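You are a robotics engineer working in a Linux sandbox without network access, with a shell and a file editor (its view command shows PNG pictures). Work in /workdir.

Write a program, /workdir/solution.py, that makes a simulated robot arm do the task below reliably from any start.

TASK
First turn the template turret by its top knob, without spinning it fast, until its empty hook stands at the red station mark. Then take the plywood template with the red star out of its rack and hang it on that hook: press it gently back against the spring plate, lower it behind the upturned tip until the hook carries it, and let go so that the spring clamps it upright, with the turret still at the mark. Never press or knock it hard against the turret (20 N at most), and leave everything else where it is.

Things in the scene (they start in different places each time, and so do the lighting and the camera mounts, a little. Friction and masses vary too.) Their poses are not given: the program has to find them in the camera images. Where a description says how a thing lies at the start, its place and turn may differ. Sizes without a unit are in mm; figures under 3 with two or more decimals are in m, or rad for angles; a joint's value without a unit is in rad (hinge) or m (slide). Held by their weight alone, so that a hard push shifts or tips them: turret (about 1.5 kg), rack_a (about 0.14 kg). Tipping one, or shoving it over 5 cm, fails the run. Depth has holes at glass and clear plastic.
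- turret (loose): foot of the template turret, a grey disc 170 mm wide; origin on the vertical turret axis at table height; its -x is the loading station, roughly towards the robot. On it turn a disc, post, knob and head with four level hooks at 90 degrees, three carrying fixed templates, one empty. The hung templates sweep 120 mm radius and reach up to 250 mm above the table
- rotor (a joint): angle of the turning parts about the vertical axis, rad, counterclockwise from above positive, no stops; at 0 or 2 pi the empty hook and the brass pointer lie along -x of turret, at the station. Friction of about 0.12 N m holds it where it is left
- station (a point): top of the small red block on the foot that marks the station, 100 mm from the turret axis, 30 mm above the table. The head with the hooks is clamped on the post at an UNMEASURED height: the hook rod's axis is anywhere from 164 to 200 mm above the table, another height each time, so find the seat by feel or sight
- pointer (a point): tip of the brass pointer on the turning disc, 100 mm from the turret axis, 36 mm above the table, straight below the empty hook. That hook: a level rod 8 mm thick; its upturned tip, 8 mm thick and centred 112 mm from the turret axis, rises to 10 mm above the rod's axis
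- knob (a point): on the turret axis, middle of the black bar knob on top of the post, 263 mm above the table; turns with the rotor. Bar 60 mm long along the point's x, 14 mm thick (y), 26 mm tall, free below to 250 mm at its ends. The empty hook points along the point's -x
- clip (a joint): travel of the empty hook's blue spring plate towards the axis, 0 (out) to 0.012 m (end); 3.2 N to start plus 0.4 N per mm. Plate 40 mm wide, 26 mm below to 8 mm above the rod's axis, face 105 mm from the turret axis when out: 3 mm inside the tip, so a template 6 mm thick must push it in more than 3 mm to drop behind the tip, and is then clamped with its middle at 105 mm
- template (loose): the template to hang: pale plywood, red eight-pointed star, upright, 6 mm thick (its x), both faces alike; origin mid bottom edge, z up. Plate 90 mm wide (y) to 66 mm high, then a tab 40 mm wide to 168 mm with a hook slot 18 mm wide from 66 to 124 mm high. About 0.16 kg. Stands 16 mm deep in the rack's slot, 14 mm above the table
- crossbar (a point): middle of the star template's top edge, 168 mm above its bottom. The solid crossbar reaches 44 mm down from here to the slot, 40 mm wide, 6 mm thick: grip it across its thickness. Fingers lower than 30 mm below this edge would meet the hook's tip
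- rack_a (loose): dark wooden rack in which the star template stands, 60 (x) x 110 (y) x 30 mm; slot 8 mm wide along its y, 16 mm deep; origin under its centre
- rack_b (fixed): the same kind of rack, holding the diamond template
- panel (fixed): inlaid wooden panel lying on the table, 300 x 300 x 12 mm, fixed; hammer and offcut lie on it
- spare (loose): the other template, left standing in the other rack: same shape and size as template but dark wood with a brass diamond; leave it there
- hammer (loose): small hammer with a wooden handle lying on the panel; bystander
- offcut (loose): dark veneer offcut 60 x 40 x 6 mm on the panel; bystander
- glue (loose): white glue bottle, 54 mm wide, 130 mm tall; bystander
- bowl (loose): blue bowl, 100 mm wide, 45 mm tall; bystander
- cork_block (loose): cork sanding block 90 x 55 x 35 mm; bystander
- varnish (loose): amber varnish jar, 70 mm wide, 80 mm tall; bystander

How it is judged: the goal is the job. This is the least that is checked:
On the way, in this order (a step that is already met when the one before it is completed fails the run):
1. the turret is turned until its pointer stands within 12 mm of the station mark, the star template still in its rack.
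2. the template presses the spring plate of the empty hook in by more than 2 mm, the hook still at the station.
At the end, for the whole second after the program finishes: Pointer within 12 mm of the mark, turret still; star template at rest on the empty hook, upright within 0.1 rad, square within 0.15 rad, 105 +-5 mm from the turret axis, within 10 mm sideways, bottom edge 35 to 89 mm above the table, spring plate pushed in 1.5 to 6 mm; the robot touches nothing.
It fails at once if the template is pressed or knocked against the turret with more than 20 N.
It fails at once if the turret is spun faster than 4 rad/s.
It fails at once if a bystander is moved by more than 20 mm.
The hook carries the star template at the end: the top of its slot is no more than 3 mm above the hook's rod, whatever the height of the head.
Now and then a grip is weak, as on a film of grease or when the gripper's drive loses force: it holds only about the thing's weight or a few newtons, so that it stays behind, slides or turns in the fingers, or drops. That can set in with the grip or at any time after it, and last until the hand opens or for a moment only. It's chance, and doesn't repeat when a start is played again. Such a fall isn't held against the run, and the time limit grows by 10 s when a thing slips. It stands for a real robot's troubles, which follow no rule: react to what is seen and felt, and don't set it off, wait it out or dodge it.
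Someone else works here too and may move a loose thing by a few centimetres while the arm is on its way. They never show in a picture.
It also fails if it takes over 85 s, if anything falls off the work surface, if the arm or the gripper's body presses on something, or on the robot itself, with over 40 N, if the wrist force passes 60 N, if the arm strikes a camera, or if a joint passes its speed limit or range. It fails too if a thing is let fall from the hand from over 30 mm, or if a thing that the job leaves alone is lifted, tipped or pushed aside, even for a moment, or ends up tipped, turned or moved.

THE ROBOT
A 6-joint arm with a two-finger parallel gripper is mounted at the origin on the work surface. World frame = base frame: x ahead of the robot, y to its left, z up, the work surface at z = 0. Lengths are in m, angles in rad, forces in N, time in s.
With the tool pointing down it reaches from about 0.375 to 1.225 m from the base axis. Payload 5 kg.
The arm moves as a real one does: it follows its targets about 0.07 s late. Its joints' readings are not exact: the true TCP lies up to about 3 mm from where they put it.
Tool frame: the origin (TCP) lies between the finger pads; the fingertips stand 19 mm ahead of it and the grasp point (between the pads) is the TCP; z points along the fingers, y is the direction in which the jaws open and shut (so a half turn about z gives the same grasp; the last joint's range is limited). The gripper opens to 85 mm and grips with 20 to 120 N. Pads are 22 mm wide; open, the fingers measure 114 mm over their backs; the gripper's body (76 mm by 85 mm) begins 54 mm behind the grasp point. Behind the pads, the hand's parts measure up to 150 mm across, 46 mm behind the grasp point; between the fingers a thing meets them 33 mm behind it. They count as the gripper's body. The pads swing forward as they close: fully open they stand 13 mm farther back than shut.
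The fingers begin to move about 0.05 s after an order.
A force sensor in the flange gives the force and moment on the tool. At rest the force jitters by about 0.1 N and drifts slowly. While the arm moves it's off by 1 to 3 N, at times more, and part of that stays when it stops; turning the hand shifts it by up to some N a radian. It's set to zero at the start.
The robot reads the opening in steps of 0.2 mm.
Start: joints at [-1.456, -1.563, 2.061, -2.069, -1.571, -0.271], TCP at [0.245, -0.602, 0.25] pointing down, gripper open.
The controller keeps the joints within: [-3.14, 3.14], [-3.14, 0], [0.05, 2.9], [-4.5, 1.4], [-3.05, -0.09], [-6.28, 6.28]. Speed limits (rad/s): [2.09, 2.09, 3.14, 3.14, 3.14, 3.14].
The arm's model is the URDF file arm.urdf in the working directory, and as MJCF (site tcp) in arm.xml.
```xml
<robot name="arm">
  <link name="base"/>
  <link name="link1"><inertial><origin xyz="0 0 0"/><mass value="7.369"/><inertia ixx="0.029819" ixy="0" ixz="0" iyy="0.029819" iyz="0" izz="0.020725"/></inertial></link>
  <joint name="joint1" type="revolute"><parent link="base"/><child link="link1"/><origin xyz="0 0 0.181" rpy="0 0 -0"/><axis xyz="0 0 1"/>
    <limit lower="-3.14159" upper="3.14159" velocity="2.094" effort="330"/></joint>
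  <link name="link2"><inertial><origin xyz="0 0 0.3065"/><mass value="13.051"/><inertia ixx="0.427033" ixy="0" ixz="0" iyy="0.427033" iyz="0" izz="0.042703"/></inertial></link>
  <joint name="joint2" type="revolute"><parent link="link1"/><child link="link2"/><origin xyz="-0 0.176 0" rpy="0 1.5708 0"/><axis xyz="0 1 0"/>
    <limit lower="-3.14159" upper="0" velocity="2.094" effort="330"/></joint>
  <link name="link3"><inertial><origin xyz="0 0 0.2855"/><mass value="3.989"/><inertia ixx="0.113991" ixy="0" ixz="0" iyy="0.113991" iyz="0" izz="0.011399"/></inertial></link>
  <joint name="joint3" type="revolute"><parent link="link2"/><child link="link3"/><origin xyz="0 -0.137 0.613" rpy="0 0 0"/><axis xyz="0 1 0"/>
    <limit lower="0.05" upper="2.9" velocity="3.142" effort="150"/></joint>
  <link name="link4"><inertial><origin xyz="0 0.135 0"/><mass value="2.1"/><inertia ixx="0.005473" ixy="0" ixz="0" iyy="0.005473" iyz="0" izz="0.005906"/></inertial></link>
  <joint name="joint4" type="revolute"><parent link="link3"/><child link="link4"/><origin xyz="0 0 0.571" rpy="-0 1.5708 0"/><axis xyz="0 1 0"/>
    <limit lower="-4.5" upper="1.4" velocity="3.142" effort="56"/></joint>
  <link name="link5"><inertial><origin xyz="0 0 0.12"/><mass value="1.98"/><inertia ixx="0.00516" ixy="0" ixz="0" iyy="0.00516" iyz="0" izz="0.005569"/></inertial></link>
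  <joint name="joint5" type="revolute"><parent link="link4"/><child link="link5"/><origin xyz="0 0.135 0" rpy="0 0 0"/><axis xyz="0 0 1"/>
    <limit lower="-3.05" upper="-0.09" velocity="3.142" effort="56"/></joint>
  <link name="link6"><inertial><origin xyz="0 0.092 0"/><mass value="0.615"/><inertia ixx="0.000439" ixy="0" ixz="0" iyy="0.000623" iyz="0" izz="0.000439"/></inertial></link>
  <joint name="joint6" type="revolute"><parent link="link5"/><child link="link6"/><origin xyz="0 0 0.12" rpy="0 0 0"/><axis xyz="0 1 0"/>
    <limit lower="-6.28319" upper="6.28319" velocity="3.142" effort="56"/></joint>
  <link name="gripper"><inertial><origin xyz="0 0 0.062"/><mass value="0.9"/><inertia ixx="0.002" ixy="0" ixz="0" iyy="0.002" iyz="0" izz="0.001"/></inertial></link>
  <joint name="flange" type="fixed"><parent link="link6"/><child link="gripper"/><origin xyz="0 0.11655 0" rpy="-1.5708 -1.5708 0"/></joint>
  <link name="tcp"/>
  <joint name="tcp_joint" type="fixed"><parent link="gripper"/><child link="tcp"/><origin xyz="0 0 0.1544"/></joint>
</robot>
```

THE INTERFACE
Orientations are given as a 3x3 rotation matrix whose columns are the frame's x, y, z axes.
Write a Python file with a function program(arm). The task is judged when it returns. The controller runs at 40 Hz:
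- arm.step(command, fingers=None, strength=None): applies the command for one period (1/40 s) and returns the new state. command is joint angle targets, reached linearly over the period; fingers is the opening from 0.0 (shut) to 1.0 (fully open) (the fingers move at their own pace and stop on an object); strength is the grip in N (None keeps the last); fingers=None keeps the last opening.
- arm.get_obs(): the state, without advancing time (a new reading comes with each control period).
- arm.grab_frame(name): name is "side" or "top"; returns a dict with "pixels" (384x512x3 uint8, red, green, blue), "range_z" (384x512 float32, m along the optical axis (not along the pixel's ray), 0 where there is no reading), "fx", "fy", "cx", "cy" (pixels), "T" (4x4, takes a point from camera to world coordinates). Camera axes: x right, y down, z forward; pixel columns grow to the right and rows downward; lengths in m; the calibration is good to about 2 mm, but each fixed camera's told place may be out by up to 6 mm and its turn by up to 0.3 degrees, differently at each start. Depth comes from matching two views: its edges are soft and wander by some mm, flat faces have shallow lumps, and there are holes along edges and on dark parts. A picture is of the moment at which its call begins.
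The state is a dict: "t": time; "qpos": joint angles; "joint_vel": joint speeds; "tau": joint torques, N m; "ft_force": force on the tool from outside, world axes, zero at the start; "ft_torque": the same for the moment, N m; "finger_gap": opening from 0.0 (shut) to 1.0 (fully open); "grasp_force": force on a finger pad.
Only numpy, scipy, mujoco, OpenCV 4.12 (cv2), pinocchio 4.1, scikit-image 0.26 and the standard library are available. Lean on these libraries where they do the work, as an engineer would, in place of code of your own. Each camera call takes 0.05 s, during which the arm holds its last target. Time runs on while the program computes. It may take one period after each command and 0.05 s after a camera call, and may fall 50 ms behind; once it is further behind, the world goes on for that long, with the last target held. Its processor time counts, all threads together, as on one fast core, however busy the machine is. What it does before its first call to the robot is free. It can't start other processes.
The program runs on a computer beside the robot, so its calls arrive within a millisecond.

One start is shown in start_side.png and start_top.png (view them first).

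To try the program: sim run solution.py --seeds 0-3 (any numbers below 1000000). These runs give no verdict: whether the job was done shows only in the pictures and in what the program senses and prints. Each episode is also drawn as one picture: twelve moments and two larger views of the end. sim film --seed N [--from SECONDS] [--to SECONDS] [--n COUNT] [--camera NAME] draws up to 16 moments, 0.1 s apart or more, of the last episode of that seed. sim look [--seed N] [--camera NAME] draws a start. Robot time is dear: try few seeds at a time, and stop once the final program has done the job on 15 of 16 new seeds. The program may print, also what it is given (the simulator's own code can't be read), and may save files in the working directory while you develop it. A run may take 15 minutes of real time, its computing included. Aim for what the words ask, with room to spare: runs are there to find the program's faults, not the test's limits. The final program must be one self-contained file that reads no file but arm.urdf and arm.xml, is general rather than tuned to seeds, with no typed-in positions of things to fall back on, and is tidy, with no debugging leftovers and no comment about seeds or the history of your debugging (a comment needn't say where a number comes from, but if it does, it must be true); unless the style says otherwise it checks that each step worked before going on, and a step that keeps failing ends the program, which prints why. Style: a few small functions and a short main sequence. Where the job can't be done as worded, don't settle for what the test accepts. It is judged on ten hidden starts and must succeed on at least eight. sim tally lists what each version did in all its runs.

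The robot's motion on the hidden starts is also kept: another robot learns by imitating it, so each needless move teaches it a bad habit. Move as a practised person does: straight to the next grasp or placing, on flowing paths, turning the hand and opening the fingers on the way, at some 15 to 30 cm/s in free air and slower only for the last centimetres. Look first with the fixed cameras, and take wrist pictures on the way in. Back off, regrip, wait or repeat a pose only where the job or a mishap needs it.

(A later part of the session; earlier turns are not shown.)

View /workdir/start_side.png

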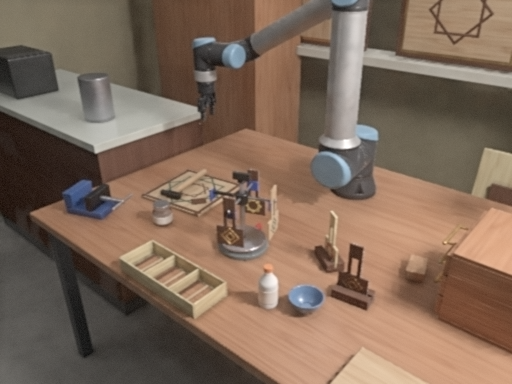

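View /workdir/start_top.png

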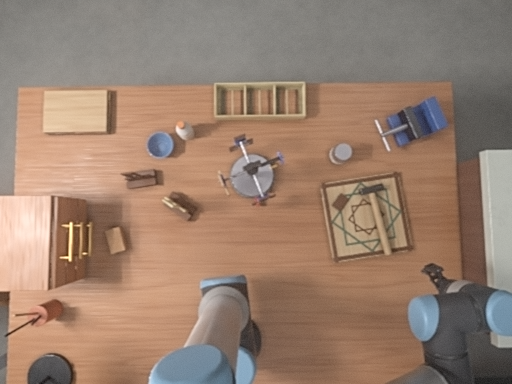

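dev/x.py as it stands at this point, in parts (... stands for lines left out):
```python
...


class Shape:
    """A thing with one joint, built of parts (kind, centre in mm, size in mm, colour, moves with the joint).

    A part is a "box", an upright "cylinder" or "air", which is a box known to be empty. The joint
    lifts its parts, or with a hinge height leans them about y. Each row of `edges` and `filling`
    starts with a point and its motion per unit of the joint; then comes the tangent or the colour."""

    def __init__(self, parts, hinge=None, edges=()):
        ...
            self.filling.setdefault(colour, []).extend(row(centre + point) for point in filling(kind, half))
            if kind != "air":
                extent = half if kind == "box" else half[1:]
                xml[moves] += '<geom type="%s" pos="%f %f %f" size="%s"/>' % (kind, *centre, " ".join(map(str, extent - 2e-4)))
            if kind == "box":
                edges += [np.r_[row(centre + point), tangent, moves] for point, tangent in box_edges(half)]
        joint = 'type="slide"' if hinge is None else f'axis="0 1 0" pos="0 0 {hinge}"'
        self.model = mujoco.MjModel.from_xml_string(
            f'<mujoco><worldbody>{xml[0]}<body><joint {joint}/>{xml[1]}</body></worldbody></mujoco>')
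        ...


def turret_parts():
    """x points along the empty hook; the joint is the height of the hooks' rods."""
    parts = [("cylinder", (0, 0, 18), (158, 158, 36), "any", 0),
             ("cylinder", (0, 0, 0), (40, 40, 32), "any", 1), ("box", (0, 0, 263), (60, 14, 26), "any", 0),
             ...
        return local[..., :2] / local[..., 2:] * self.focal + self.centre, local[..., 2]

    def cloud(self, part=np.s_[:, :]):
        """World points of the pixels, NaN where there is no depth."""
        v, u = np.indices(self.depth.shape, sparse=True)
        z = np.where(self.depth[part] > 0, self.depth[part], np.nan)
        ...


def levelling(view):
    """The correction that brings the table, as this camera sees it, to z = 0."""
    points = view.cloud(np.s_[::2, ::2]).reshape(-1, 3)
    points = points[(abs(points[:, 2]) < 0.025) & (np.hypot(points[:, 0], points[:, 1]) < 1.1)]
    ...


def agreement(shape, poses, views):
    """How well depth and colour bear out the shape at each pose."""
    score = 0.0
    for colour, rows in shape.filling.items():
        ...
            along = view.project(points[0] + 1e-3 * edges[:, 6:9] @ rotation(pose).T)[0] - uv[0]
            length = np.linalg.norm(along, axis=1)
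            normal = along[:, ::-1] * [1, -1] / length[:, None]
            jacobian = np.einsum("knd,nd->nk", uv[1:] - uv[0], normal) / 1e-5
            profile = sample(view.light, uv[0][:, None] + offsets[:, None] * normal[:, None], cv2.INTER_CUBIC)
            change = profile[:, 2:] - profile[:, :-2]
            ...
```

```bash
cd /workdir; cat > solution.py <<'E'
"""Turn the template turret to its mark, then hang the star template on the empty hook.

Things are found by fitting box models to the fixed cameras' depth, colour and edges. Turning the
knob with a yielding hand tells where the turret really stands, which calibrates the cameras;
the spring plate and the seat on the hook are found by feel.

A pose is (x, y, z, yaw, lean, tilt, joint), with lean about y and tilt about x.
"""
from functools import cached_property

import cv2
import mujoco
import numpy as np
from scipy import ndimage
from scipy.spatial.transform import Rotation

X, Y, Z, YAW, LEAN, TILT, JOINT = range(7)
DT = 1 / 40
TRIES = 4

FULL_OPENING = 0.085
SENSOR_TO_TCP = 0.271
KNOB_WIDTH, KNOB_GRIP_HEIGHT = 0.014, 0.276
THICKNESS, LENGTH, CROSSBAR = 0.006, 0.168, 0.044
RACKED_TOP = 0.182
GRIP_DEPTH = 0.005        # TCP below the template's top edge
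ROD_RADIUS = 0.004
# The template's middle, from the turret axis: meeting the tip, meeting the spring plate, clamped.
AT_TIP, AT_PLATE, CLAMPED = 0.119, 0.108, 0.105
PRESS = 0.0055            # travel past the first touch of the spring plate
THREAD_CLEARANCE = 0.014  # slot top above the rod while the tip passes through


class Failure(Exception):
    pass


# ---------------------------------------------------------------- geometry

def pose_of(position, yaw=0.0, lean=0.0, tilt=0.0, joint=0.0):
    return np.r_[position, yaw, lean, tilt, joint]


def rotation(pose):
    return Rotation.from_euler("ZYX", pose[..., YAW:JOINT]).as_matrix()


def heading(angle):
    return np.array([np.cos(angle), np.sin(angle), 0.0])


def wrap(angle, period=2 * np.pi):
    return (angle + period / 2) % period - period / 2


def shifted(pose, offset):
    return pose + pose_of(offset)


def raised(pose, height):
    return shifted(pose, [0, 0, height])


def around(poses, offsets):
    """All poses on a grid about the given ones; offsets maps a coordinate to its grid."""
    poses = np.atleast_2d(poses)
    for axis, grid in offsets.items():
        poses = (poses[:, None] + np.outer(grid, np.eye(7)[axis])).reshape(-1, 7)
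    return poses


# ---------------------------------------------------------------- models of the things

def box_edges(half):
    for axis in range(3):
        count = round(half[axis] / 0.003)
        for along in (2 * np.arange(count) + 1) / count - 1 if count > 1 else []:
            for a, b in ((1, 1), (1, -1), (-1, 1), (-1, -1)):
                yield half * np.roll([along, a, b], axis), np.eye(3)[axis]


def filling(kind, half):
    counts = np.maximum(np.round(half / 0.011), 1)
    cells = (2 * np.array(list(np.ndindex(*counts.astype(int)))) + 1) / counts - 1
    return half * cells[(np.hypot(cells[:, 0], cells[:, 1]) < 0.9) | (kind != "cylinder")]


class Shape:
    """A thing with one joint, built of parts (kind, centre in mm, size in mm, colour, moves with the joint).

    A part is a "box", an upright "cylinder", or "air": a box known to be empty. The joint lifts its
    parts or, given a hinge height, leans them. Each row of `edges` and `filling` starts with a point
    and its motion per unit of the joint; an edge's row goes on with its tangent."""

    def __init__(self, parts, hinge=None, more_edges=()):
        def row(point, moves):
            motion = [0, 0, 1] if hinge is None else np.cross([0, 1, 0], point - [0, 0, hinge])
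            return np.r_[point, np.multiply(motion, moves)]

        geoms, edges, fill = ["", ""], list(more_edges), {}
        for kind, centre, size, colour, moves in parts:
            centre, half = np.array(centre) / 1000, np.array(size) / 2000
            fill.setdefault(colour, []).extend(row(centre + point, moves) for point in filling(kind, half))
            if kind != "air":
                extent = " ".join(map(str, (half if kind == "box" else half[1:]) - 2e-4))
                geoms[moves] += '<geom type="%s" pos="%f %f %f" size="%s"/>' % (kind, *centre, extent)
            if kind == "box":
                edges += [np.r_[row(centre + point, moves), tangent, moves] for point, tangent in box_edges(half)]
        edges = np.array(edges)
        owners = sum((abs(edges[:, :3] * 1000 - centre) < np.array(size) / 2 + 0.01).all(1) & (edges[:, -1] == moves)
                     for kind, centre, size, _, moves in parts if kind == "box")
        self.edges, self.filling = edges[owners < 2], {colour: np.array(rows) for colour, rows in fill.items()}
        joint = 'type="slide"' if hinge is None else f'axis="0 1 0" pos="0 0 {hinge}"'
        self.model = mujoco.MjModel.from_xml_string(
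            f"<mujoco><worldbody>{geoms[0]}<body><joint {joint}/>{geoms[1]}</body></worldbody></mujoco>")
        self.data = mujoco.MjData(self.model)

    def exposed(self, points, pose, view):
        """Which world points the shape, at this pose, does not hide from the camera."""
        self.data.qpos[0] = pose[JOINT]
        mujoco.mj_kinematics(self.model, self.data)
        eye, turn = view.T[:3, 3], rotation(pose)
        hit, geom = np.empty(len(points)), np.empty(len(points), np.int32)
        mujoco.mj_multiRay(self.model, self.data, (eye - pose[:3]) @ turn, ((points - eye) @ turn).ravel(),
                           None, 1, -1, geom, hit, None, len(points), 10.0)
        return (hit < 0) | (hit > 1)

    def shown_edges(self, pose, view):
        return self.edges[self.exposed(place(self.edges, pose), pose, view)]


def place(rows, poses):
    """World positions of a shape's rows, for one pose or a stack of poses."""
    local = rows[:, :3] + rows[:, 3:6] * poses[..., JOINT, None, None]
    return local @ np.swapaxes(rotation(poses), -1, -2) + poses[..., None, :3]


def template_parts(x, bottom, colour):
    boxes = [(0, 33, 90, 66), (14.5, 95, 11, 58), (-14.5, 95, 11, 58), (0, 146, 40, 44)]
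    return [("box", (x, y, bottom + z), (6, width, height), colour, 1) for y, z, width, height in boxes]


def turret_parts():
    """x points along the empty hook; the joint is the height of the hooks' rods."""
    parts = [("cylinder", (0, 0, 18), (158, 158, 36), "any", 0), ("cylinder", (0, 0, 0), (40, 40, 32), "any", 1),
             ("box", (0, 0, 263), (60, 14, 26), "any", 0), ("air", (105, 0, -85), (6, 70, 50), "air", 1)]
    for quarter in range(4):
        turn = np.round(rotation(pose_of([0, 0, 0], quarter * np.pi / 2)))
        hook = [("box", (57, 0, 0), (74, 8, 8), "any", 1), ("box", (100 if quarter else 103, 0, -9), (4, 40, 34), "blue", 1)]
        hook += template_parts(105, -120, "any") if quarter else []
        parts += [(kind, turn @ centre, abs(turn @ size), *rest) for kind, centre, size, *rest in hook]
    return parts


# The disc's rim is rounded, so it makes a true edge only when seen from above.
DISC_RIM = [np.r_[0.079 * heading(a) + [0, 0, 0.036], 0, 0, 0, heading(a + np.pi / 2), 0]
            for a in np.arange(0, 2 * np.pi, 0.03)]
TURRET = Shape(turret_parts())
TURRET_FROM_ABOVE = Shape(turret_parts(), more_edges=DISC_RIM)
TEMPLATE = Shape(template_parts(0, -168, "pale"))  # origin: middle of the top edge
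RACKED = Shape(template_parts(0, 14, "pale") + [("box", (0, 0, 15), (60, 110, 30), "dark", 0)]
               + [("air", (0, y, 150), (6, 10, 70), "air", 1) for y in (-60, 60)], hinge=0.022)

# Which coordinates a fit may change, and by about how much.
TURRET_FREE = {X: 0.01, Y: 0.01, YAW: 0.08}
RACK_FREE = {X: 0.01, Y: 0.01, YAW: 0.15, JOINT: 0.05}


# ---------------------------------------------------------------- seeing

class View:
    """One picture; fix is a world-frame correction to the camera's told pose."""

    def __init__(self, frame, fix=np.eye(4)):
        self.pixels, self.depth, self.T = frame["pixels"], frame["range_z"], fix @ frame["T"]
        self.focal, self.centre = np.array([frame["fx"], frame["fy"]]), np.array([frame["cx"], frame["cy"]])

    def project(self, points):
        local = (points - self.T[:3, 3]) @ self.T[:3, :3]
        return local[..., :2] / local[..., 2:] * self.focal + self.centre, local[..., 2]

    def cloud(self, every=1):
        """World points of the pixels, NaN where there is no depth."""
        v, u = np.ogrid[:self.depth.shape[0]:every, :self.depth.shape[1]:every]
        z = np.where(self.depth[v, u] > 0, self.depth[v, u], np.nan)
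        x, y = (u - self.centre[0]) / self.focal[0], (v - self.centre[1]) / self.focal[1]
        return np.dstack([x * z, y * z, z]) @ self.T[:3, :3].T + self.T[:3, 3]

    @cached_property
    def light(self):
        """Linear brightness and two colour differences, for finding edges."""
        linear = cv2.LUT(self.pixels, np.linspace(0, 1, 256, dtype=np.float32) ** 2.2)
        return cv2.transform(linear, np.float32([[0.3, 0.59, 0.11], [-0.6, 1.1, 0], [0, -0.4, 0.6]]))

    @cached_property
    def tint(self):
        """How much each pixel has of each named colour; the woods are told apart by their hue against the table's."""
        colours, table = self.pixels.astype(np.float32), abs(self.cloud(4)[..., 2]) < 0.01
        hue, saturation, _ = cv2.split(cv2.cvtColor(colours, cv2.COLOR_RGB2HSV))
        hue -= np.median(hue[::4, ::4][table])
        wood = (abs(hue) < 30) & (saturation > 0.1)
        red, green, _ = colours[::4, ::4][table].T
        return {"pale": np.clip(hue / 4, -1, 1) * wood, "dark": np.clip(-hue / 4, 0, 1) * wood,
                "blue": ((abs(hue - 210) < 30) & (saturation > 0.25)).astype(np.float32),
                "red": np.maximum(colours[..., 0] - 1.03 * np.median(red / (green + 1)) * colours[..., 1], 0)}


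def sample(image, uv, mode=cv2.INTER_NEAREST):
    return cv2.remap(image, uv.astype(np.float32), None, mode)


def levelling(frame):
    """The correction that brings the table, as this camera sees it, to z = 0."""
    points, eye = View(frame).cloud(2).reshape(-1, 3), frame["T"][:3, 3]
    points = points[(abs(points[:, 2]) < 0.025) & (np.hypot(points[:, 0], points[:, 1]) < 1.1)]
    terms, plane = np.c_[points[:, :2] - eye[:2], np.ones(len(points))], np.r_[0, 0, np.median(points[:, 2])]
    for band in (0.012, 0.008, 0.007, 0.007):
        flat = abs(terms @ plane - points[:, 2]) < band
        plane = np.linalg.lstsq(terms[flat], points[flat, 2], rcond=None)[0]
    fix = np.eye(4)
    fix[:3, :3] = Rotation.from_rotvec([-plane[1], plane[0], 0]).as_matrix()
    fix[:3, 3] = eye - fix[:3, :3] @ eye - [0, 0, plane[2]]
    return fix


def agreement(shape, poses, views):
    """How well depth and colour bear out the shape at each pose."""
    score = 0.0
    for colour, rows in shape.filling.items():
        points = place(rows, poses)
        for view in views:
            uv, distance = view.project(points)
            depth = sample(view.depth, uv)
            behind = np.where(depth > 0, depth - distance, -1)
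            solid = (abs(behind) < 0.02).mean(1) - (behind > 0.03).mean(1)
            if colour in ("air", "any"):
                score += solid * (-0.3 if colour == "air" else 1)
            else:
                score += 0.5 * solid + (sample(view.tint[colour], uv) * (behind < 0.05)).mean(1)
    return score / len(views)


def edge_lines(edges, poses, view):
    """Pixel positions, unit normals and relative lengths of the edge samples."""
    points = place(edges, poses)
    uv = view.project(points)[0]
    along = view.project(points + 1e-3 * edges[:, 6:9] @ np.swapaxes(rotation(poses), -1, -2))[0] - uv
    length = np.hypot(along[..., 0], along[..., 1]) + 1e-9
    return uv, along[..., ::-1] * [1, -1] / length[..., None], length / length.max()


def outline(shape, poses, views, reach):
    """How much contrast lies across the shape's edges, at each of some neighbouring poses."""
    score = 0.0
    for view in views:
        uv, normal, length = edge_lines(shape.shown_edges(poses[0], view)[::3], poses, view)
        a, b = (sample(view.light, uv + side * reach * normal, cv2.INTER_LINEAR) for side in (1, -1))
        contrast = np.linalg.norm(a - b, axis=2) / (a[..., 0] + b[..., 0] + 0.1)
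        score += (length * contrast / (contrast + 0.15)).sum(1) / length.sum(1)
    return score / len(views)


def search(shape, poses, views, free):
    """The best of the poses, improved on ever finer grids, and its agreement with the pictures."""
    scores = np.concatenate([agreement(shape, poses[i:i + 500], views) for i in range(0, len(poses), 500)])
    for scale in (0.8, 0.5, 0.35, 0.2):
        poses = around(poses[scores.argmax()], {axis: [0, -scale * step, scale * step] for axis, step in free.items()})
        scores = agreement(shape, poses, views) + 4 * outline(shape, poses, views, 0.6 + scale)
    best = poses[scores.argmax()]
    return best, agreement(shape, best[None], views)[0]


def refine(shape, start, views, free):
    """Snap the shape's visible edges to the pictures' edges, to a fraction of a pixel."""
    axes, stiffness, pose = list(free), 1 / np.array(list(free.values())) ** 2, start.copy()
    shown = [shape.shown_edges(pose, view) for view in views]
    for width in (1.4, 1.2, 1.0, 0.8, 0.7, 0.6, 0.6, 0.6):
        lhs, rhs = np.diag(stiffness), stiffness * (start - pose)[axes]
        offsets = 0.5 * np.arange(-round(4 * width) - 2, round(4 * width) + 3)
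        for view, edges in zip(views, shown):
            uv, normal, length = edge_lines(edges, pose, view)
            nudged, distance = view.project(place(edges, pose + 1e-5 * np.eye(7)[axes]))
            jacobian = np.einsum("knd,nd->nk", nudged - uv, normal) / 1e-5
            profile = sample(view.light, uv[:, None] + offsets[:, None] * normal[:, None], cv2.INTER_CUBIC)
            pull = ((profile[:, 2:] - profile[:, :-2]) ** 2).sum(2) * np.exp(-0.5 * (offsets[1:-1] / width) ** 2)
            total, depth = pull.sum(1) + 1e-9, sample(view.depth, uv[None])[0]
            unhidden = (depth == 0) | (depth > distance[0] - 0.05)
            weight = length * unhidden * total / (total + 0.03 * width * (profile[..., 0].mean(1) + 0.1) ** 2)
            lhs += jacobian.T * weight @ jacobian
            rhs += jacobian.T * weight @ (1.6 * pull @ offsets[1:-1] / total)
        pose[axes] += np.linalg.solve(lhs, rhs)
    return pose


def in_reach(points):
    return (points[..., 0] > 0.2) & (abs(np.hypot(points[..., 0], points[..., 1]) - 0.7) < 0.4)


def find_turret(top, side):
    """The turret's pose according to each camera."""
    cloud = top.cloud()
    labels, count = ndimage.label((abs(cloud[..., 2] - 0.27) < 0.015) & in_reach(cloud) & (top.pixels.max(2) < 150))
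    blobs = [cloud[labels == k] for k in range(1, count + 1)]
    knobs = [pose_of([*np.median(blob, axis=0)[:2], 0], joint=0.182) for blob in blobs if 8 < len(blob) < 200]
    if not knobs:
        raise Failure("the turret's knob is not in sight")
    poses = around(knobs, {YAW: np.arange(0, 2 * np.pi, 0.1), JOINT: [-0.012, 0, 0.012]})
    pose, score = search(TURRET, poses, [top, side], TURRET_FREE | {JOINT: 0.01})
    if score < 0.4:
        raise Failure("the turret is not in sight")
    from_side = refine(TURRET, pose, [side], TURRET_FREE | {JOINT: 0.01})
    pose = search(TURRET_FROM_ABOVE, np.r_[pose[:JOINT], from_side[JOINT]][None], [top], TURRET_FREE)[0]
    return refine(TURRET_FROM_ABOVE, pose, [top], TURRET_FREE), from_side


def find_mark(top, turret):
    """Bearing of the red mark from the turret axis, allowing for what the hooks hide of it."""
    angles = np.arctan2(-turret[Y], -turret[X]) + np.arange(-1.2, 1.2, 0.01)
    radii = np.arange(0.080, 0.125, 0.002)[:, None]
    points = turret[:3] + [0, 0, 0.03] + radii[..., None] * np.array([heading(a) for a in angles])
    redness = sample(top.tint["red"], top.project(points)[0], cv2.INTER_LINEAR)
    bare = TURRET.exposed(points.reshape(-1, 3), turret, top).reshape(redness.shape) & (abs(radii - 0.1) < 0.015)
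    peak = angles[ndimage.uniform_filter1d(redness.sum(0), 16).argmax()]
    bearings = peak + np.arange(-0.05, 0.051, 0.01)
    blocks = [ndimage.gaussian_filter(1.0 * bare * (abs(angles - bearing) < 0.085), (2, 4)) for bearing in bearings]
    fits = [(block * redness).sum() / (np.linalg.norm(block) + 1e-9) for block in blocks]
    if max(fits) < 5:
        raise Failure("the red station mark is not in sight")
    return bearings[np.argmax(fits)]


def find_rack(top, side, turret):
    """The pose of the rack that holds the pale template, according to each camera."""
    points = np.vstack([view.cloud()[view.tint["pale"] > 0.5] for view in (top, side)])
    points = points[(abs(points[:, 2] - 0.13) < 0.06) & in_reach(points)
                    & (np.linalg.norm(points[:, :2] - turret[:2], axis=1) > 0.14)]
    spots = [pose_of([*cell * 0.012, 0]) for cell in np.unique(np.round(points[:, :2] / 0.012), axis=0)]
    if not spots:
        raise Failure("the star template is not in sight")
    pose, score = search(RACKED, around(spots, {YAW: np.arange(-1.5, 1.6, 0.26)}), [top, side], RACK_FREE)
    if score < 1.2:
        raise Failure("the star template is not in sight")
    from_side = refine(RACKED, search(RACKED, pose[None], [side], RACK_FREE)[0], [side], RACK_FREE)
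    pose = search(RACKED, np.r_[pose[:YAW], from_side[YAW:]][None], [top], {X: 0.008, Y: 0.008, JOINT: 0.03})[0]
    return refine(RACKED, pose, [top], RACK_FREE), from_side


class Thing:
    """A thing on the table: its pose for the robot, and how much the side camera's fit differs from that."""

    def __init__(self, name, shape, free, pose, seen):
        self.name, self.shape, self.free, self.pose, self.bias = name, shape, free, pose, seen - pose

    def sight(self, view):
        grid = np.arange(-0.072, 0.073, 0.012)
        pose, score = search(self.shape, around(self.pose + self.bias, {X: grid, Y: grid}), [view], self.free)
        if score < 0.5:
            raise Failure(f"lost sight of the {self.name}")
        return refine(self.shape, pose, [view], self.free)

    def follow(self, view):
        """Look for the thing again; tells whether it has been moved."""
        change = self.sight(view) - self.bias - self.pose
        moved = np.hypot(change[X], change[Y]) > 0.003 or abs(change[YAW]) > self.free[YAW] / 3
        if moved:
            self.pose = self.pose + change
        return moved


class Scene:
    """What the fixed cameras tell: the turret, the bearing of its mark, the rack and the obstacles."""

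    def __init__(self, arm):
        self.arm = arm
        frames = {name: arm.grab_frame(name) for name in ("top", "side")}
        self.fixes = {name: levelling(frame) for name, frame in frames.items()}
        top, side = (View(frame, self.fixes[name]) for name, frame in frames.items())
        from_top, from_side = find_turret(top, side)
        self.to_turn = wrap(find_mark(top, from_top) - from_top[YAW])
        rack_from_top, rack_from_side = find_rack(top, side, from_top)
        compromise = 0.35 * (from_side + rack_from_side - from_top - rack_from_top)[:3] / 2
        from_top[YAW] = (from_top[YAW] + from_side[YAW]) / 2
        self.turret = Thing("turret", TURRET, TURRET_FREE, shifted(from_top, compromise), from_side)
        self.rack = Thing("template's rack", RACKED, RACK_FREE, shifted(rack_from_top, compromise), rack_from_side)
        points = np.vstack([view.cloud(2).reshape(-1, 3) for view in (top, side)])
        own = np.linalg.norm((points - rack_from_top[:3]) @ rotation(rack_from_top)[:, :2] / [0.035, 0.075], axis=1) < 1
        clear_of_turret = np.linalg.norm(points[:, :2] - from_top[:2], axis=1) > 0.16
        self.obstacles = points[in_reach(points) & (points[:, 2] > 0.04) & ~own & clear_of_turret]

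    def look(self, name="side"):
        return View(self.arm.grab_frame(name), self.fixes[name])


# ---------------------------------------------------------------- moving

class Hand:
    """Moves the tool through poses; with all angles zero it points down and its jaws close along x."""

    DOWN = np.array([[0.0, 1, 0], [1, 0, 0], [0, 0, -1]])

    def __init__(self, arm):
        self.arm, self.model = arm, mujoco.MjModel.from_xml_path("arm.xml")
        self.data = mujoco.MjData(self.model)
        self.obs = arm.get_obs()
        self.joints, self.target = self.obs["qpos"].copy(), np.zeros(7)
        self.target, self.pending = self.pose, np.zeros((0, 7))
        self.opening, self.strength = FULL_OPENING, 30
        self.tare()

    def forward(self, joints):
        self.data.qpos[:] = joints
        mujoco.mj_kinematics(self.model, self.data)
        return self.data.site_xpos[0].copy(), self.data.site_xmat[0].reshape(3, 3) @ self.DOWN.T

    @property
    def pose(self):
        position, turn = self.forward(self.obs["qpos"])
        yaw, lean, tilt = Rotation.from_matrix(turn).as_euler("ZYX")
        return pose_of(position, self.target[YAW] + wrap(yaw - self.target[YAW]), lean, tilt)

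    @property
    def goal(self):
        return self.target + self.pending.sum(0)

    @property
    def gap(self):
        return self.obs["finger_gap"] * FULL_OPENING

    @property
    def force(self):
        return self.obs["ft_force"] - self.zero_force

    def tare(self):
        self.zero_force, self.zero_moment = self.obs["ft_force"].copy(), self.obs["ft_torque"].copy()

    def side_force(self, below=0.0):
        """Horizontal force on a spot below the TCP, from the wrist moment, which is much steadier than the force."""
        lever = SENSOR_TO_TCP * rotation(self.target)[2, 2] + below
        return np.cross([0, 0, 1], self.obs["ft_torque"] - self.zero_moment) / lever

    def nearest_yaw(self, yaw):
        """The equivalent jaw direction that needs the least turning and keeps the last joint in range."""
        turn = wrap(yaw - self.target[YAW], np.pi)
        last_joint = self.joints[5] - turn
        return self.goal[YAW] + wrap(self.target[YAW] + turn - self.goal[YAW]) + np.pi * np.sign(last_joint) * (abs(last_joint) > 5.0)

    def step(self):
        self.target, self.pending = self.target + self.pending[:1].sum(0), self.pending[1:]
        jacobian, wanted = np.empty((6, 6)), rotation(self.target)
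        for _ in range(2):
            position, turn = self.forward(self.joints)
            mujoco.mj_comPos(self.model, self.data)
            mujoco.mj_jacSite(self.model, self.data, jacobian[:3], jacobian[3:], 0)
            error = np.r_[self.target[:3] - position, Rotation.from_matrix(wanted @ turn.T).as_rotvec()]
            self.joints = self.joints + np.linalg.solve(jacobian, error)
        self.obs = self.arm.step(self.joints, self.opening / FULL_OPENING, self.strength)

    def plan(self, pose, speed=0.27, ramp=0.6):
        """Add a smoothed straight move to what is pending; returns the periods until the next can blend in."""
        change = pose - self.goal
        ticks = int(max(np.linalg.norm(change[:3]), 0.16 * abs(change[YAW:JOINT]).max()) / speed / DT) + 1
        shares = np.convolve(np.ones(ticks), np.hanning(round(ramp / DT) + 2)[1:-1])
        self.pending = np.pad(self.pending, ((0, max(0, len(shares) - len(self.pending))), (0, 0)))
        self.pending[:len(shares)] += np.outer(shares / shares.sum(), change)
        return ticks

    def run(self, ticks, until=None):
        """Go on for some periods; stops where it is and returns True as soon as until() holds."""
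        for _ in range(ticks):
            self.step()
            if until and until():
                self.target, self.pending = (self.target + self.pose) / 2, self.pending[:0]
                return True
        return False

    def move(self, pose, speed=0.27, ramp=0.6, until=None):
        return self.run(self.plan(pose, speed, ramp), until)

    def settle(self, until=None, early=0.0):
        return self.run(len(self.pending) + 2 - round(early / DT), until)

    def give_way(self):
        """Drift with the sideways force for one period; returns that force."""
        force = self.side_force()
        force *= max(0, 1 - 0.4 / (np.linalg.norm(force) + 1e-9))
        self.target = shifted(self.target, 0.002 * DT * np.clip(force, -6, 6))
        self.step()
        return force

    def grip(self, width, strength):
        """Close gently, letting the thing centre the hand; tells whether something of this width is held."""
        self.tare()
        self.strength = strength
        for tick in range(50):
            self.opening = max(0, min(self.opening - 0.0012, width + 0.016)) if self.gap < width + 0.022 else width + 0.016
            force = self.give_way()
            if self.opening == 0 or self.obs["grasp_force"] > 0.6 * strength:
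                self.opening = 0
                if np.linalg.norm(force) < 0.8 and self.gap < width + 0.001:
                    break
        return abs(self.gap - width) < 0.003

    def release(self, opening):
        self.opening = opening
        self.run(4)


# ---------------------------------------------------------------- the job

def reach(hand, scene, thing, grasp_of):
    """Come down on a thing with a last look on the way in; tells whether the fingers got there untouched."""
    for _ in range(TRIES):
        hand.move(raised(grasp_of(thing.pose), 0.042), 0.2, 0.5)
        hand.settle(early=0.25)
        if not thing.follow(scene.look()):
            break
    hand.tare()

    def bumped():
        return hand.force[2] > 6 or np.linalg.norm(hand.side_force()) > 4
    return not (hand.move(grasp_of(thing.pose), 0.11, 0.3, bumped) or hand.settle(bumped, early=0.05))


def turn_knob(hand, angle):
    """Turn the gripped knob, yielding sideways; returns where the turret axis is felt to be."""
    hand.plan(hand.goal + angle * np.eye(7)[YAW], 0.24, 0.7)
    gap, off_centre, jaws, places = hand.gap, 0.0, [], []
    for _ in range(len(hand.pending) + 5):
        jaw, turning = heading(hand.target[YAW]), hand.pending[:1, YAW].sum()
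        hand.target = shifted(hand.target, off_centre * turning * jaw)
        off_centre += 0.002 * turning * hand.give_way() @ jaw
        jaws.append(heading(hand.pose[YAW]))
        places.append(jaws[-1] @ (hand.pose[:3] + hand.side_force() / 4000))
        if hand.gap > gap + 0.003:
            hand.pending = hand.pending[:0]
            return None
    return np.linalg.lstsq(np.array(jaws), np.array(places), rcond=None)[0]


def turn_turret(hand, scene):
    turret, rack = scene.turret, scene.rack

    def grasp_of(pose):
        return pose_of([pose[X], pose[Y], KNOB_GRIP_HEIGHT], hand.nearest_yaw(pose[YAW] + np.pi / 2))
    hand.opening = 0.055
    hand.move(raised(grasp_of(turret.pose), 0.075))
    for _ in range(TRIES):
        if reach(hand, scene, turret, grasp_of) and hand.grip(KNOB_WIDTH, 30):
            mark = turret.pose[YAW] + scene.to_turn
            axis = turn_knob(hand, scene.to_turn)
            hand.release(0.045)
            turret.pose[YAW] = mark
            seen = turret.sight(scene.look())
            scene.to_turn = wrap(mark - seen[YAW])
            if axis is not None and abs(scene.to_turn) < 0.05:
                error = pose_of(axis - turret.pose[:3])
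                rack.pose, rack.bias = rack.pose + error, rack.bias - error
                turret.pose = turret.pose + error
                turret.bias = seen - turret.pose
                return
            turret.pose = seen - turret.bias
        hand.release(0.055)
    raise Failure("could not turn the turret to its mark")


def take_template(hand, scene):
    def grasp_of(pose):
        return pose_of([pose[X], pose[Y], RACKED_TOP - GRIP_DEPTH], hand.nearest_yaw(pose[YAW]))
    hand.move(raised(hand.goal, 0.05), 0.2, 0.4)
    hand.move(raised(grasp_of(scene.rack.pose), 0.115))
    for _ in range(TRIES):
        if reach(hand, scene, scene.rack, grasp_of) and hand.grip(THICKNESS, 80):
            scene.turret.follow(scene.look())
            hand.move(raised(hand.goal, 0.04), 0.12, 0.3)
            return
        hand.release(0.045)
    raise Failure("could not take the template from its rack")


def at_hook(hand, turret, radius, clearance):
    pose = turret.pose
    top = pose[:3] + radius * heading(pose[YAW]) + [0, 0, pose[JOINT] + ROD_RADIUS + CROSSBAR + clearance]
    return pose_of(top - [0, 0, GRIP_DEPTH], hand.nearest_yaw(pose[YAW]))


def route(start, end, scene):
    """Waypoints of the shortest of some simple paths on which the carried template clears everything."""
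    heights = np.zeros((130, 240))
    cells = (scene.obstacles[:, :2] * 100).round().astype(int)
    np.maximum.at(heights, tuple(cells.T), scene.obstacles[:, 2])
    heights = ndimage.maximum_filter(heights, 5, mode="wrap")

    def clear(path):
        poses = np.vstack([np.linspace(a, b, 15) for a, b in zip(path, path[1:])])
        bottom = place(np.array([[0, y, -LENGTH, 0, 0, 0] for y in (-0.045, 0, 0.045)]), poses)
        below = heights[tuple((bottom[..., :2] * 100).round().astype(int).T)].T
        near_turret = np.linalg.norm(bottom[..., :2] - scene.turret.pose[:2], axis=2) < 0.16
        return (((bottom[..., 2] > below + 0.02) | (below == 0)) & ~near_turret).all()
    grid = [0, -0.04, 0.04, -0.08, 0.08, -0.12, 0.12]
    paths = [[start, via, end] for via in around((start + end) / 2, {X: grid, Y: grid, Z: [0, 0.08, 0.2]})
             if np.hypot(via[X], via[Y]) > 0.34]
    paths.sort(key=lambda path: np.linalg.norm(np.diff(path, axis=0)[:, :3], axis=1).sum())
    over_everything = [start, raised(start, 0.46 - start[Z]), raised(end, 0.46 - end[Z]), end]
    return next(filter(clear, paths), over_everything)[1:]


def hang_template(hand, scene):
    turret = scene.turret
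    for pose in route(hand.goal, at_hook(hand, turret, 0.175, THREAD_CLEARANCE), scene):
        hand.move(pose)
    hand.move(at_hook(hand, turret, 0.155, THREAD_CLEARANCE), 0.1)
    hand.settle(early=0.25)
    if turret.follow(scene.look()):
        hand.move(at_hook(hand, turret, 0.155, THREAD_CLEARANCE), 0.1)
    outward = heading(turret.pose[YAW])
    hand.move(at_hook(hand, turret, AT_TIP + 0.004, THREAD_CLEARANCE), 0.09, 0.3)
    hand.tare()

    def touching():
        return hand.side_force(0.06) @ outward > 2
    hand.run(hand.plan(at_hook(hand, turret, AT_PLATE - 0.008, THREAD_CLEARANCE), 0.02, 0.2) + 8, touching)
    radius = (hand.pose - turret.pose)[:3] @ outward
    print("contact radius", radius * 1000)
    if radius > (AT_TIP + AT_PLATE) / 2:
        raise Failure("met the tip")
    hand.move(shifted(hand.pose, -PRESS * outward), 0.02, 0.15)
    hand.settle()
    print("press", hand.side_force(0.06) @ outward, hand.force)
    z = hand.goal[Z]
    hand.move(raised(hand.goal, 0.004 - THREAD_CLEARANCE), 0.025, 0.15, lambda: hand.force[2] > 8)
    sliding = hand.force[2]
    hand.move(raised(hand.goal, -0.012), 0.007, 0.15, lambda: hand.force[2] > sliding + 3)
    print("seat", (hand.pose[Z] - z + THREAD_CLEARANCE) * 1000, sliding, hand.force)
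    hand.release(0.022)
    hand.run(2)
    hand.move(raised(hand.goal, 0.06), 0.15, 0.4)
    hand.settle()


def program(arm):
    cv2.setNumThreads(1)
    hand = Hand(arm)
    try:
        scene = Scene(arm)
        turn_turret(hand, scene)
        take_template(hand, scene)
        hang_template(hand, scene)
    except Failure as failure:
        print("Stopped:", failure)
E
cat > dev/wrap.py <<'E'

# ---- dev wrapper
import pickle,time,sys
np.set_printoptions(precision=1,suppress=True,linewidth=200)
class Rec:
    def __init__(s,arm): s.a=arm;s.log=[];s.frames=[];s.notes={}
    def get_obs(s): return s.a.get_obs()
    def step(s,q,f=None,st=None):
        o=s.a.step(q,f,st);s.log.append((o,np.array(q),f));return o
    def grab_frame(s,n):
        o=s.a.get_obs();f=s.a.grab_frame(n);s.frames.append((n,o,f));return f
_G={}
def _spy(owner,name,show):
    fn=getattr(owner,name) if owner else globals()[name]
    def w(*a,**k):
        r=fn(*a,**k);show(r,*a);return r
    setattr(owner,name,w) if owner else globals().__setitem__(name,w)
def _t(): return '%5.2f'%_G['hand'].obs['t']
_spy(Hand,'__init__',lambda r,h,*a:_G.update(hand=h))
def _sc(r,s,*a):
    _G.update(scene=s,t0=s.turret.pose.copy());I=[0,1,3,6]
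    print('turret',s.turret.pose[I]*1000,'bias',s.turret.bias[I]*1000,'turn %.2f'%s.to_turn,'rack',s.rack.pose[I]*1000,'bias',s.rack.bias[I]*1000)
_spy(Scene,'__init__',_sc)
_spy(Thing,'sight',lambda r,t,*a:print(_t(),'sight',t.name,(r-t.bias-t.pose)[[0,1,3,6]]*1000))
_spy(Hand,'grip',lambda r,h,*a:print(_t(),'grip',r,'gap %.1f F %.0f'%(h.gap*1000,h.obs['grasp_force'])))
_spy(None,'turn_knob',lambda r,h,*a:print(_t(),'axis-est',None if r is None else (r-_G['scene'].turret.pose[:3])[:2]*1000,'hand-axis',None if r is None else (h.pose[:3]-r)[:2]*1000))
_spy(None,'route',lambda r,*a:print(_t(),'route',[p[:3]*1000 for p in r]))
_program=program
def program(arm):
    arm=Rec(arm);tag=f"{time.time():.4f}";print('tag',tag)
    try:
        _program(arm)
        h=_G['hand'];s=_G['scene'];print(_t(),'END')
        if AUDIT:
            h.move(raised(h.goal,.42-h.goal[2]));h.move(pose_of([.3,-.45,.42],h.goal[YAW]+wrap(0,np.pi),0,0),.4);h.settle()
            top,side=s.look('top'),s.look()
            g=np.arange(-.012,.013,.004)
            tu=search(TURRET_FROM_ABOVE,around(s.turret.pose,{X:g,Y:g}),[top],TURRET_FREE)[0];tu=refine(TURRET_FROM_ABOVE,tu,[top],TURRET_FREE)
            arm.notes=dict(tu=tu,fixes=s.fixes,ts=s.turret.pose+s.turret.bias)
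            print('audit top-robot',(tu-s.turret.pose)[[0,1,3]]*1000)
    finally: pickle.dump(dict(log=arm.log,frames=arm.frames,notes=arm.notes),open(f"/workdir/dev/run_{tag}.pkl","wb"))
E
cat > dev/go.sh <<'E'
cd /workdir; (cat solution.py; echo "AUDIT=${AUDIT:-1}"; cat dev/wrap.py $EXTRA) > dev/x.py
sim run dev/x.py --seeds $1 > dev/out.txt 2>&1
python - <<'P'
import re,os
s=None
for l in open('/workdir/dev/out.txt'):
    m=re.match(r'seed (\d+):',l)
    if m: s=m[1]
    m=re.search(r'tag (\S+)',l)
    if m:
        try: os.rename(f'/workdir/dev/run_{m[1]}.pkl',f'/workdir/dev/r{s}.pkl')
        except OSError: pass
    elif 'printed:' not in l and 'drawn, picture' not in l: print(l.rstrip().replace("peaks (forces smoothed over 0.04 s; joint_speed as a share of its limit)","peaks"))
P
cat dev/out.txt >> dev/allout.txt
E
python - <<'E'
import sys,pickle,time;sys.path.insert(0,'/workdir')
import solution as S,numpy as np
np.set_printoptions(precision=1,suppress=True,linewidth=200)
class A:
    def grab_frame(s,n): return s.f[n]
for k in range(12):
    a=A();a.f=pickle.load(open(f'/workdir/dev/s{k}.pkl','rb'))[0];t=time.process_time();s=S.Scene(a);I=[0,1,3,6]
    print(k,'%.2f'%(time.process_time()-t),s.turret.pose[I]*1000,s.turret.bias[I]*1000,'%.2f'%s.to_turn,s.rack.pose[I]*1000,s.rack.bias[I]*1000)
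E
bash dev/go.sh 0-3; python dev/plot.py 0 2 3
```

View /workdir/dev/o.png

```text
0 0.27 [ 645.1  -73.1 1414.1  170.4] [-1.5 -0.1  2.   0. ] 1.61 [452.6 120.2 279.   10.8] [ -3.1  -5.7  22.1 -49.5]
1 0.20 [ 533.8  -87.2 5672.9  181.3] [4.5 0.8 9.8 0. ] -2.28 [487.2 119.3 -29.5   4.4] [ 3.2 -1.5  7.3 -6.2]
2 0.21 [604.8 -61.4 194.  177.3] [ 5.6 -4.2 19.2  0. ] 2.77 [ 506.9  122.7 -116.7   -6.1] [  4.1  -1.5   0.1 -27.5]
3 0.22 [ 562.2 -134.  4578.   178.2] [-4.2 -0.9 11.8  0. ] -1.31 [ 553.6  225.  -596.1   -2.3] [ -0.5   3.8 -16.1   0.3]
4 0.21 [ 682.5 -109.9 4256.5  184.7] [ 3.7 -1.5  4.4  0. ] -1.19 [492.3  84.9 230.2   6. ] [ -4.9  -6.4  52.1 -32.6]
5 0.22 [604.7 -50.9 161.1 194.8] [5.2 1.3 4.  0. ] 2.79 [377.  208.7 -92.4  -7.9] [  0.2   0.4  -9.5 -44.4]
6 0.20 [ 681.8 -139.3 1946.9  186.3] [-1.8 -1.4 -6.5  0. ] 1.13 [ 511.6  415.9 -411.6  -28.4] [ 2.1  7.2 12.  54.9]
7 0.21 [ 647.6  -57.1 5264.8  196.3] [ 8.  -1.4  0.6  0. ] -2.24 [ 498.1  295.7 -174.9  -21.6] [  3.8   4.3 -13.5  -9.2]
8 0.22 [ 595.8 -170.3 1658.   180.1] [2.6 3.3 4.6 0. ] 1.61 [613.  212.2 -48.9  28. ] [  2.7  -0.4 -39.5  -2.9]
9 0.25 [ 641.1 -188.5 1003.9  201.8] [ 3.3 -3.5  4.3  0. ] 2.30 [ 601.   260.1 -399.1    1.9] [-6.2 -7.6 -3.2  0.1]
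10 0.22 [ 706.7  -28.4 4531.9  196.3] [ 3.  -6.7  9.6  0. ] -1.57 [497.3 182.7 304.9 -24.4] [ 7.2 -0.7 10.2 -8.4]
11 0.22 [ 598.3  -65.2 6106.7  173.8] [5.4 7.7 3.3 0. ] -3.07 [564.9 213.6 256.4  25.7] [ -0.6   4.4  25.9 -24. ]
seed 0: ran (22.01 s, 0.13 s of it while the program computed)
  peaks: {'wrist_N': 9.29, 'joint_speed': 0.47}
    turret [ 645.   -72.9 1414.1  170.4] bias [-1.5 -0.2  2.   0. ] turn 1.61 rack [452.6 120.1 278.6   9.7] bias [ -3.5  -5.   17.3 -59.1]
     3.18 sight turret [ 0.   0.  -0.4  0. ]
     4.76 grip True gap 13.1 F 30
     6.63 axis-est [-2.4  3.9] hand-axis [ 2.8 -0.4]
     6.73 sight turret [  1.6  -0.8 -10.9   0. ]
     8.73 sight template's rack [ 0.1 -0.4  9.8 50.3]
    10.33 grip True gap 4.3 F 78
    10.33 sight turret [-0.6 -0.3  1.1  0. ]
    10.73 route [array([449.4, 123.7, 460. ]), array([468.8, -48.4, 460. ]), array([468.8, -48.4, 227.4])]
    13.78 sight turret [-0.2 -0.3  0.2  0. ]
    contact radius 107.9355365273903
    press 5.166846661179543 [-5.7 -0.1  3.7]
    seat -4.27275988785626 3.5606925676261536 [-6.7  0.2  7.2]
    18.23 END
    audit top-robot [ 4.  -2.  -3.1]
seed 1: ran (20.15 s, 0.15 s of it while the program computed)
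  peaks: {'wrist_N': 9.15, 'joint_speed': 0.48}
    turret [ 533.7  -87.1 5672.7  181.3] bias [ 4.5  0.8 10.3  0. ] turn -2.28 rack [487.2 119.3 -29.4   4.2] bias [ 3.1 -1.3  9.2 -5.6]
     2.92 sight turret [-0.3 -0.4  0.3  0. ]
     4.45 grip True gap 13.1 F 31
     6.78 axis-est [ 1.1 -1.1] hand-axis [1.4 0.3]
     6.88 sight turret [  0.7   0.4 -14.5   0. ]
     8.62 sight template's rack [-0.2 -0.4 11.1 -0.2]
    10.25 grip True gap 4.3 F 79
    10.25 sight turret [-0.1 -0.5  2.2  0. ]
    10.65 route [array([346.3,  33.5, 227.7]), array([ 365.2, -131.2,  238.3])]
    12.50 sight turret [ 0.2 -0.3  2.5  0. ]
    contact radius 107.8273965819661
    press 5.034525258190196 [-5.6 -1.   1.5]
    seat -2.067066383971706 1.91154582483363 [-7.1 -0.2  6.7]
    16.68 END
    audit top-robot [-1.5  1.8  1.8]
seed 2: ran (22.45 s, 0.15 s of it while the program computed)
  peaks: {'wrist_N': 7.56, 'joint_speed': 0.51}
    turret [605.  -50.7 158.5 196.1] bias [6.9 2.6 1.9 0. ] turn 2.79 rack [377.4 208.9 -92.6  -9. ] bias [ -0.1  -0.1  -8.1 -42.7]
     3.17 sight turret [ 0.  -0.   7.4  0. ]
     4.78 grip True gap 13.1 F 30
     7.45 axis-est [-4.2  0.4] hand-axis [-4.   0.8]
     7.55 sight turret [1.3 1.4 7.  0. ]
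     9.78 sight template's rack [ 0.1 -0.3  1.5 -0.7]
    11.43 grip True gap 4.3 F 79
    11.43 sight turret [ 1.2  0.5 -0.6  0. ]
    11.82 route [array([371.9, 209.3, 460. ]), array([429. , -16.8, 460. ]), array([429. , -16.8, 253.1])]
    14.95 sight turret [ 0.2 -0.   2.8  0. ]
    contact radius 107.41027947000002
    press 4.994628182695161 [-4.5  0.1  2.1]
    seat 0.3237237091191936 2.248368481140912 [-6.   0.3  5.3]
    18.80 END
    audit top-robot [ 2.5 -0.8 20.7]
seed 3: ran (21.82 s, 0.17 s of it while the program computed)
  peaks: {'wrist_N': 15.0, 'joint_speed': 0.48}; upsets: ['turret was moved 25 mm at 3.2 s']
    turret [ 562.2 -134.  4577.8  178.1] bias [-4.2 -0.9 11.6  0. ] turn -1.31 rack [ 553.7  225.  -595.8   -2.6] bias [ -0.4   3.8 -16.9   0.5]
     2.87 sight turret [-0.3 -0.3 -0.1  0. ]
     4.84 grip True gap 13.3 F 29
     6.52 axis-est [-9.2  3.4] hand-axis [-0.4  0.1]
     6.62 sight turret [ 6.6  7.5 -8.5  0. ]
     8.92 sight template's rack [-0.1 -0.  -0.5  1. ]
    10.44 grip True gap 4.3 F 78
    10.44 sight turret [-0.9  0.8 10.   0. ]
    10.84 route [array([544.5, 228.2, 460. ]), array([ 379.4, -152.7,  460. ]), array([ 379.4, -152.7,  235.1])]
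    14.74 sight turret [0.  0.3 9.5 0. ]
    contact radius 100.15843275195687
    press -0.08987440873419995 [-0.3 -0.4 -1. ]
    seat 6.712862881744929 14.895080140192341 [-6.6 -0.5 20.2]
    18.42 END
    audit top-robot [15.8  4.1 17. ]
4 run
```

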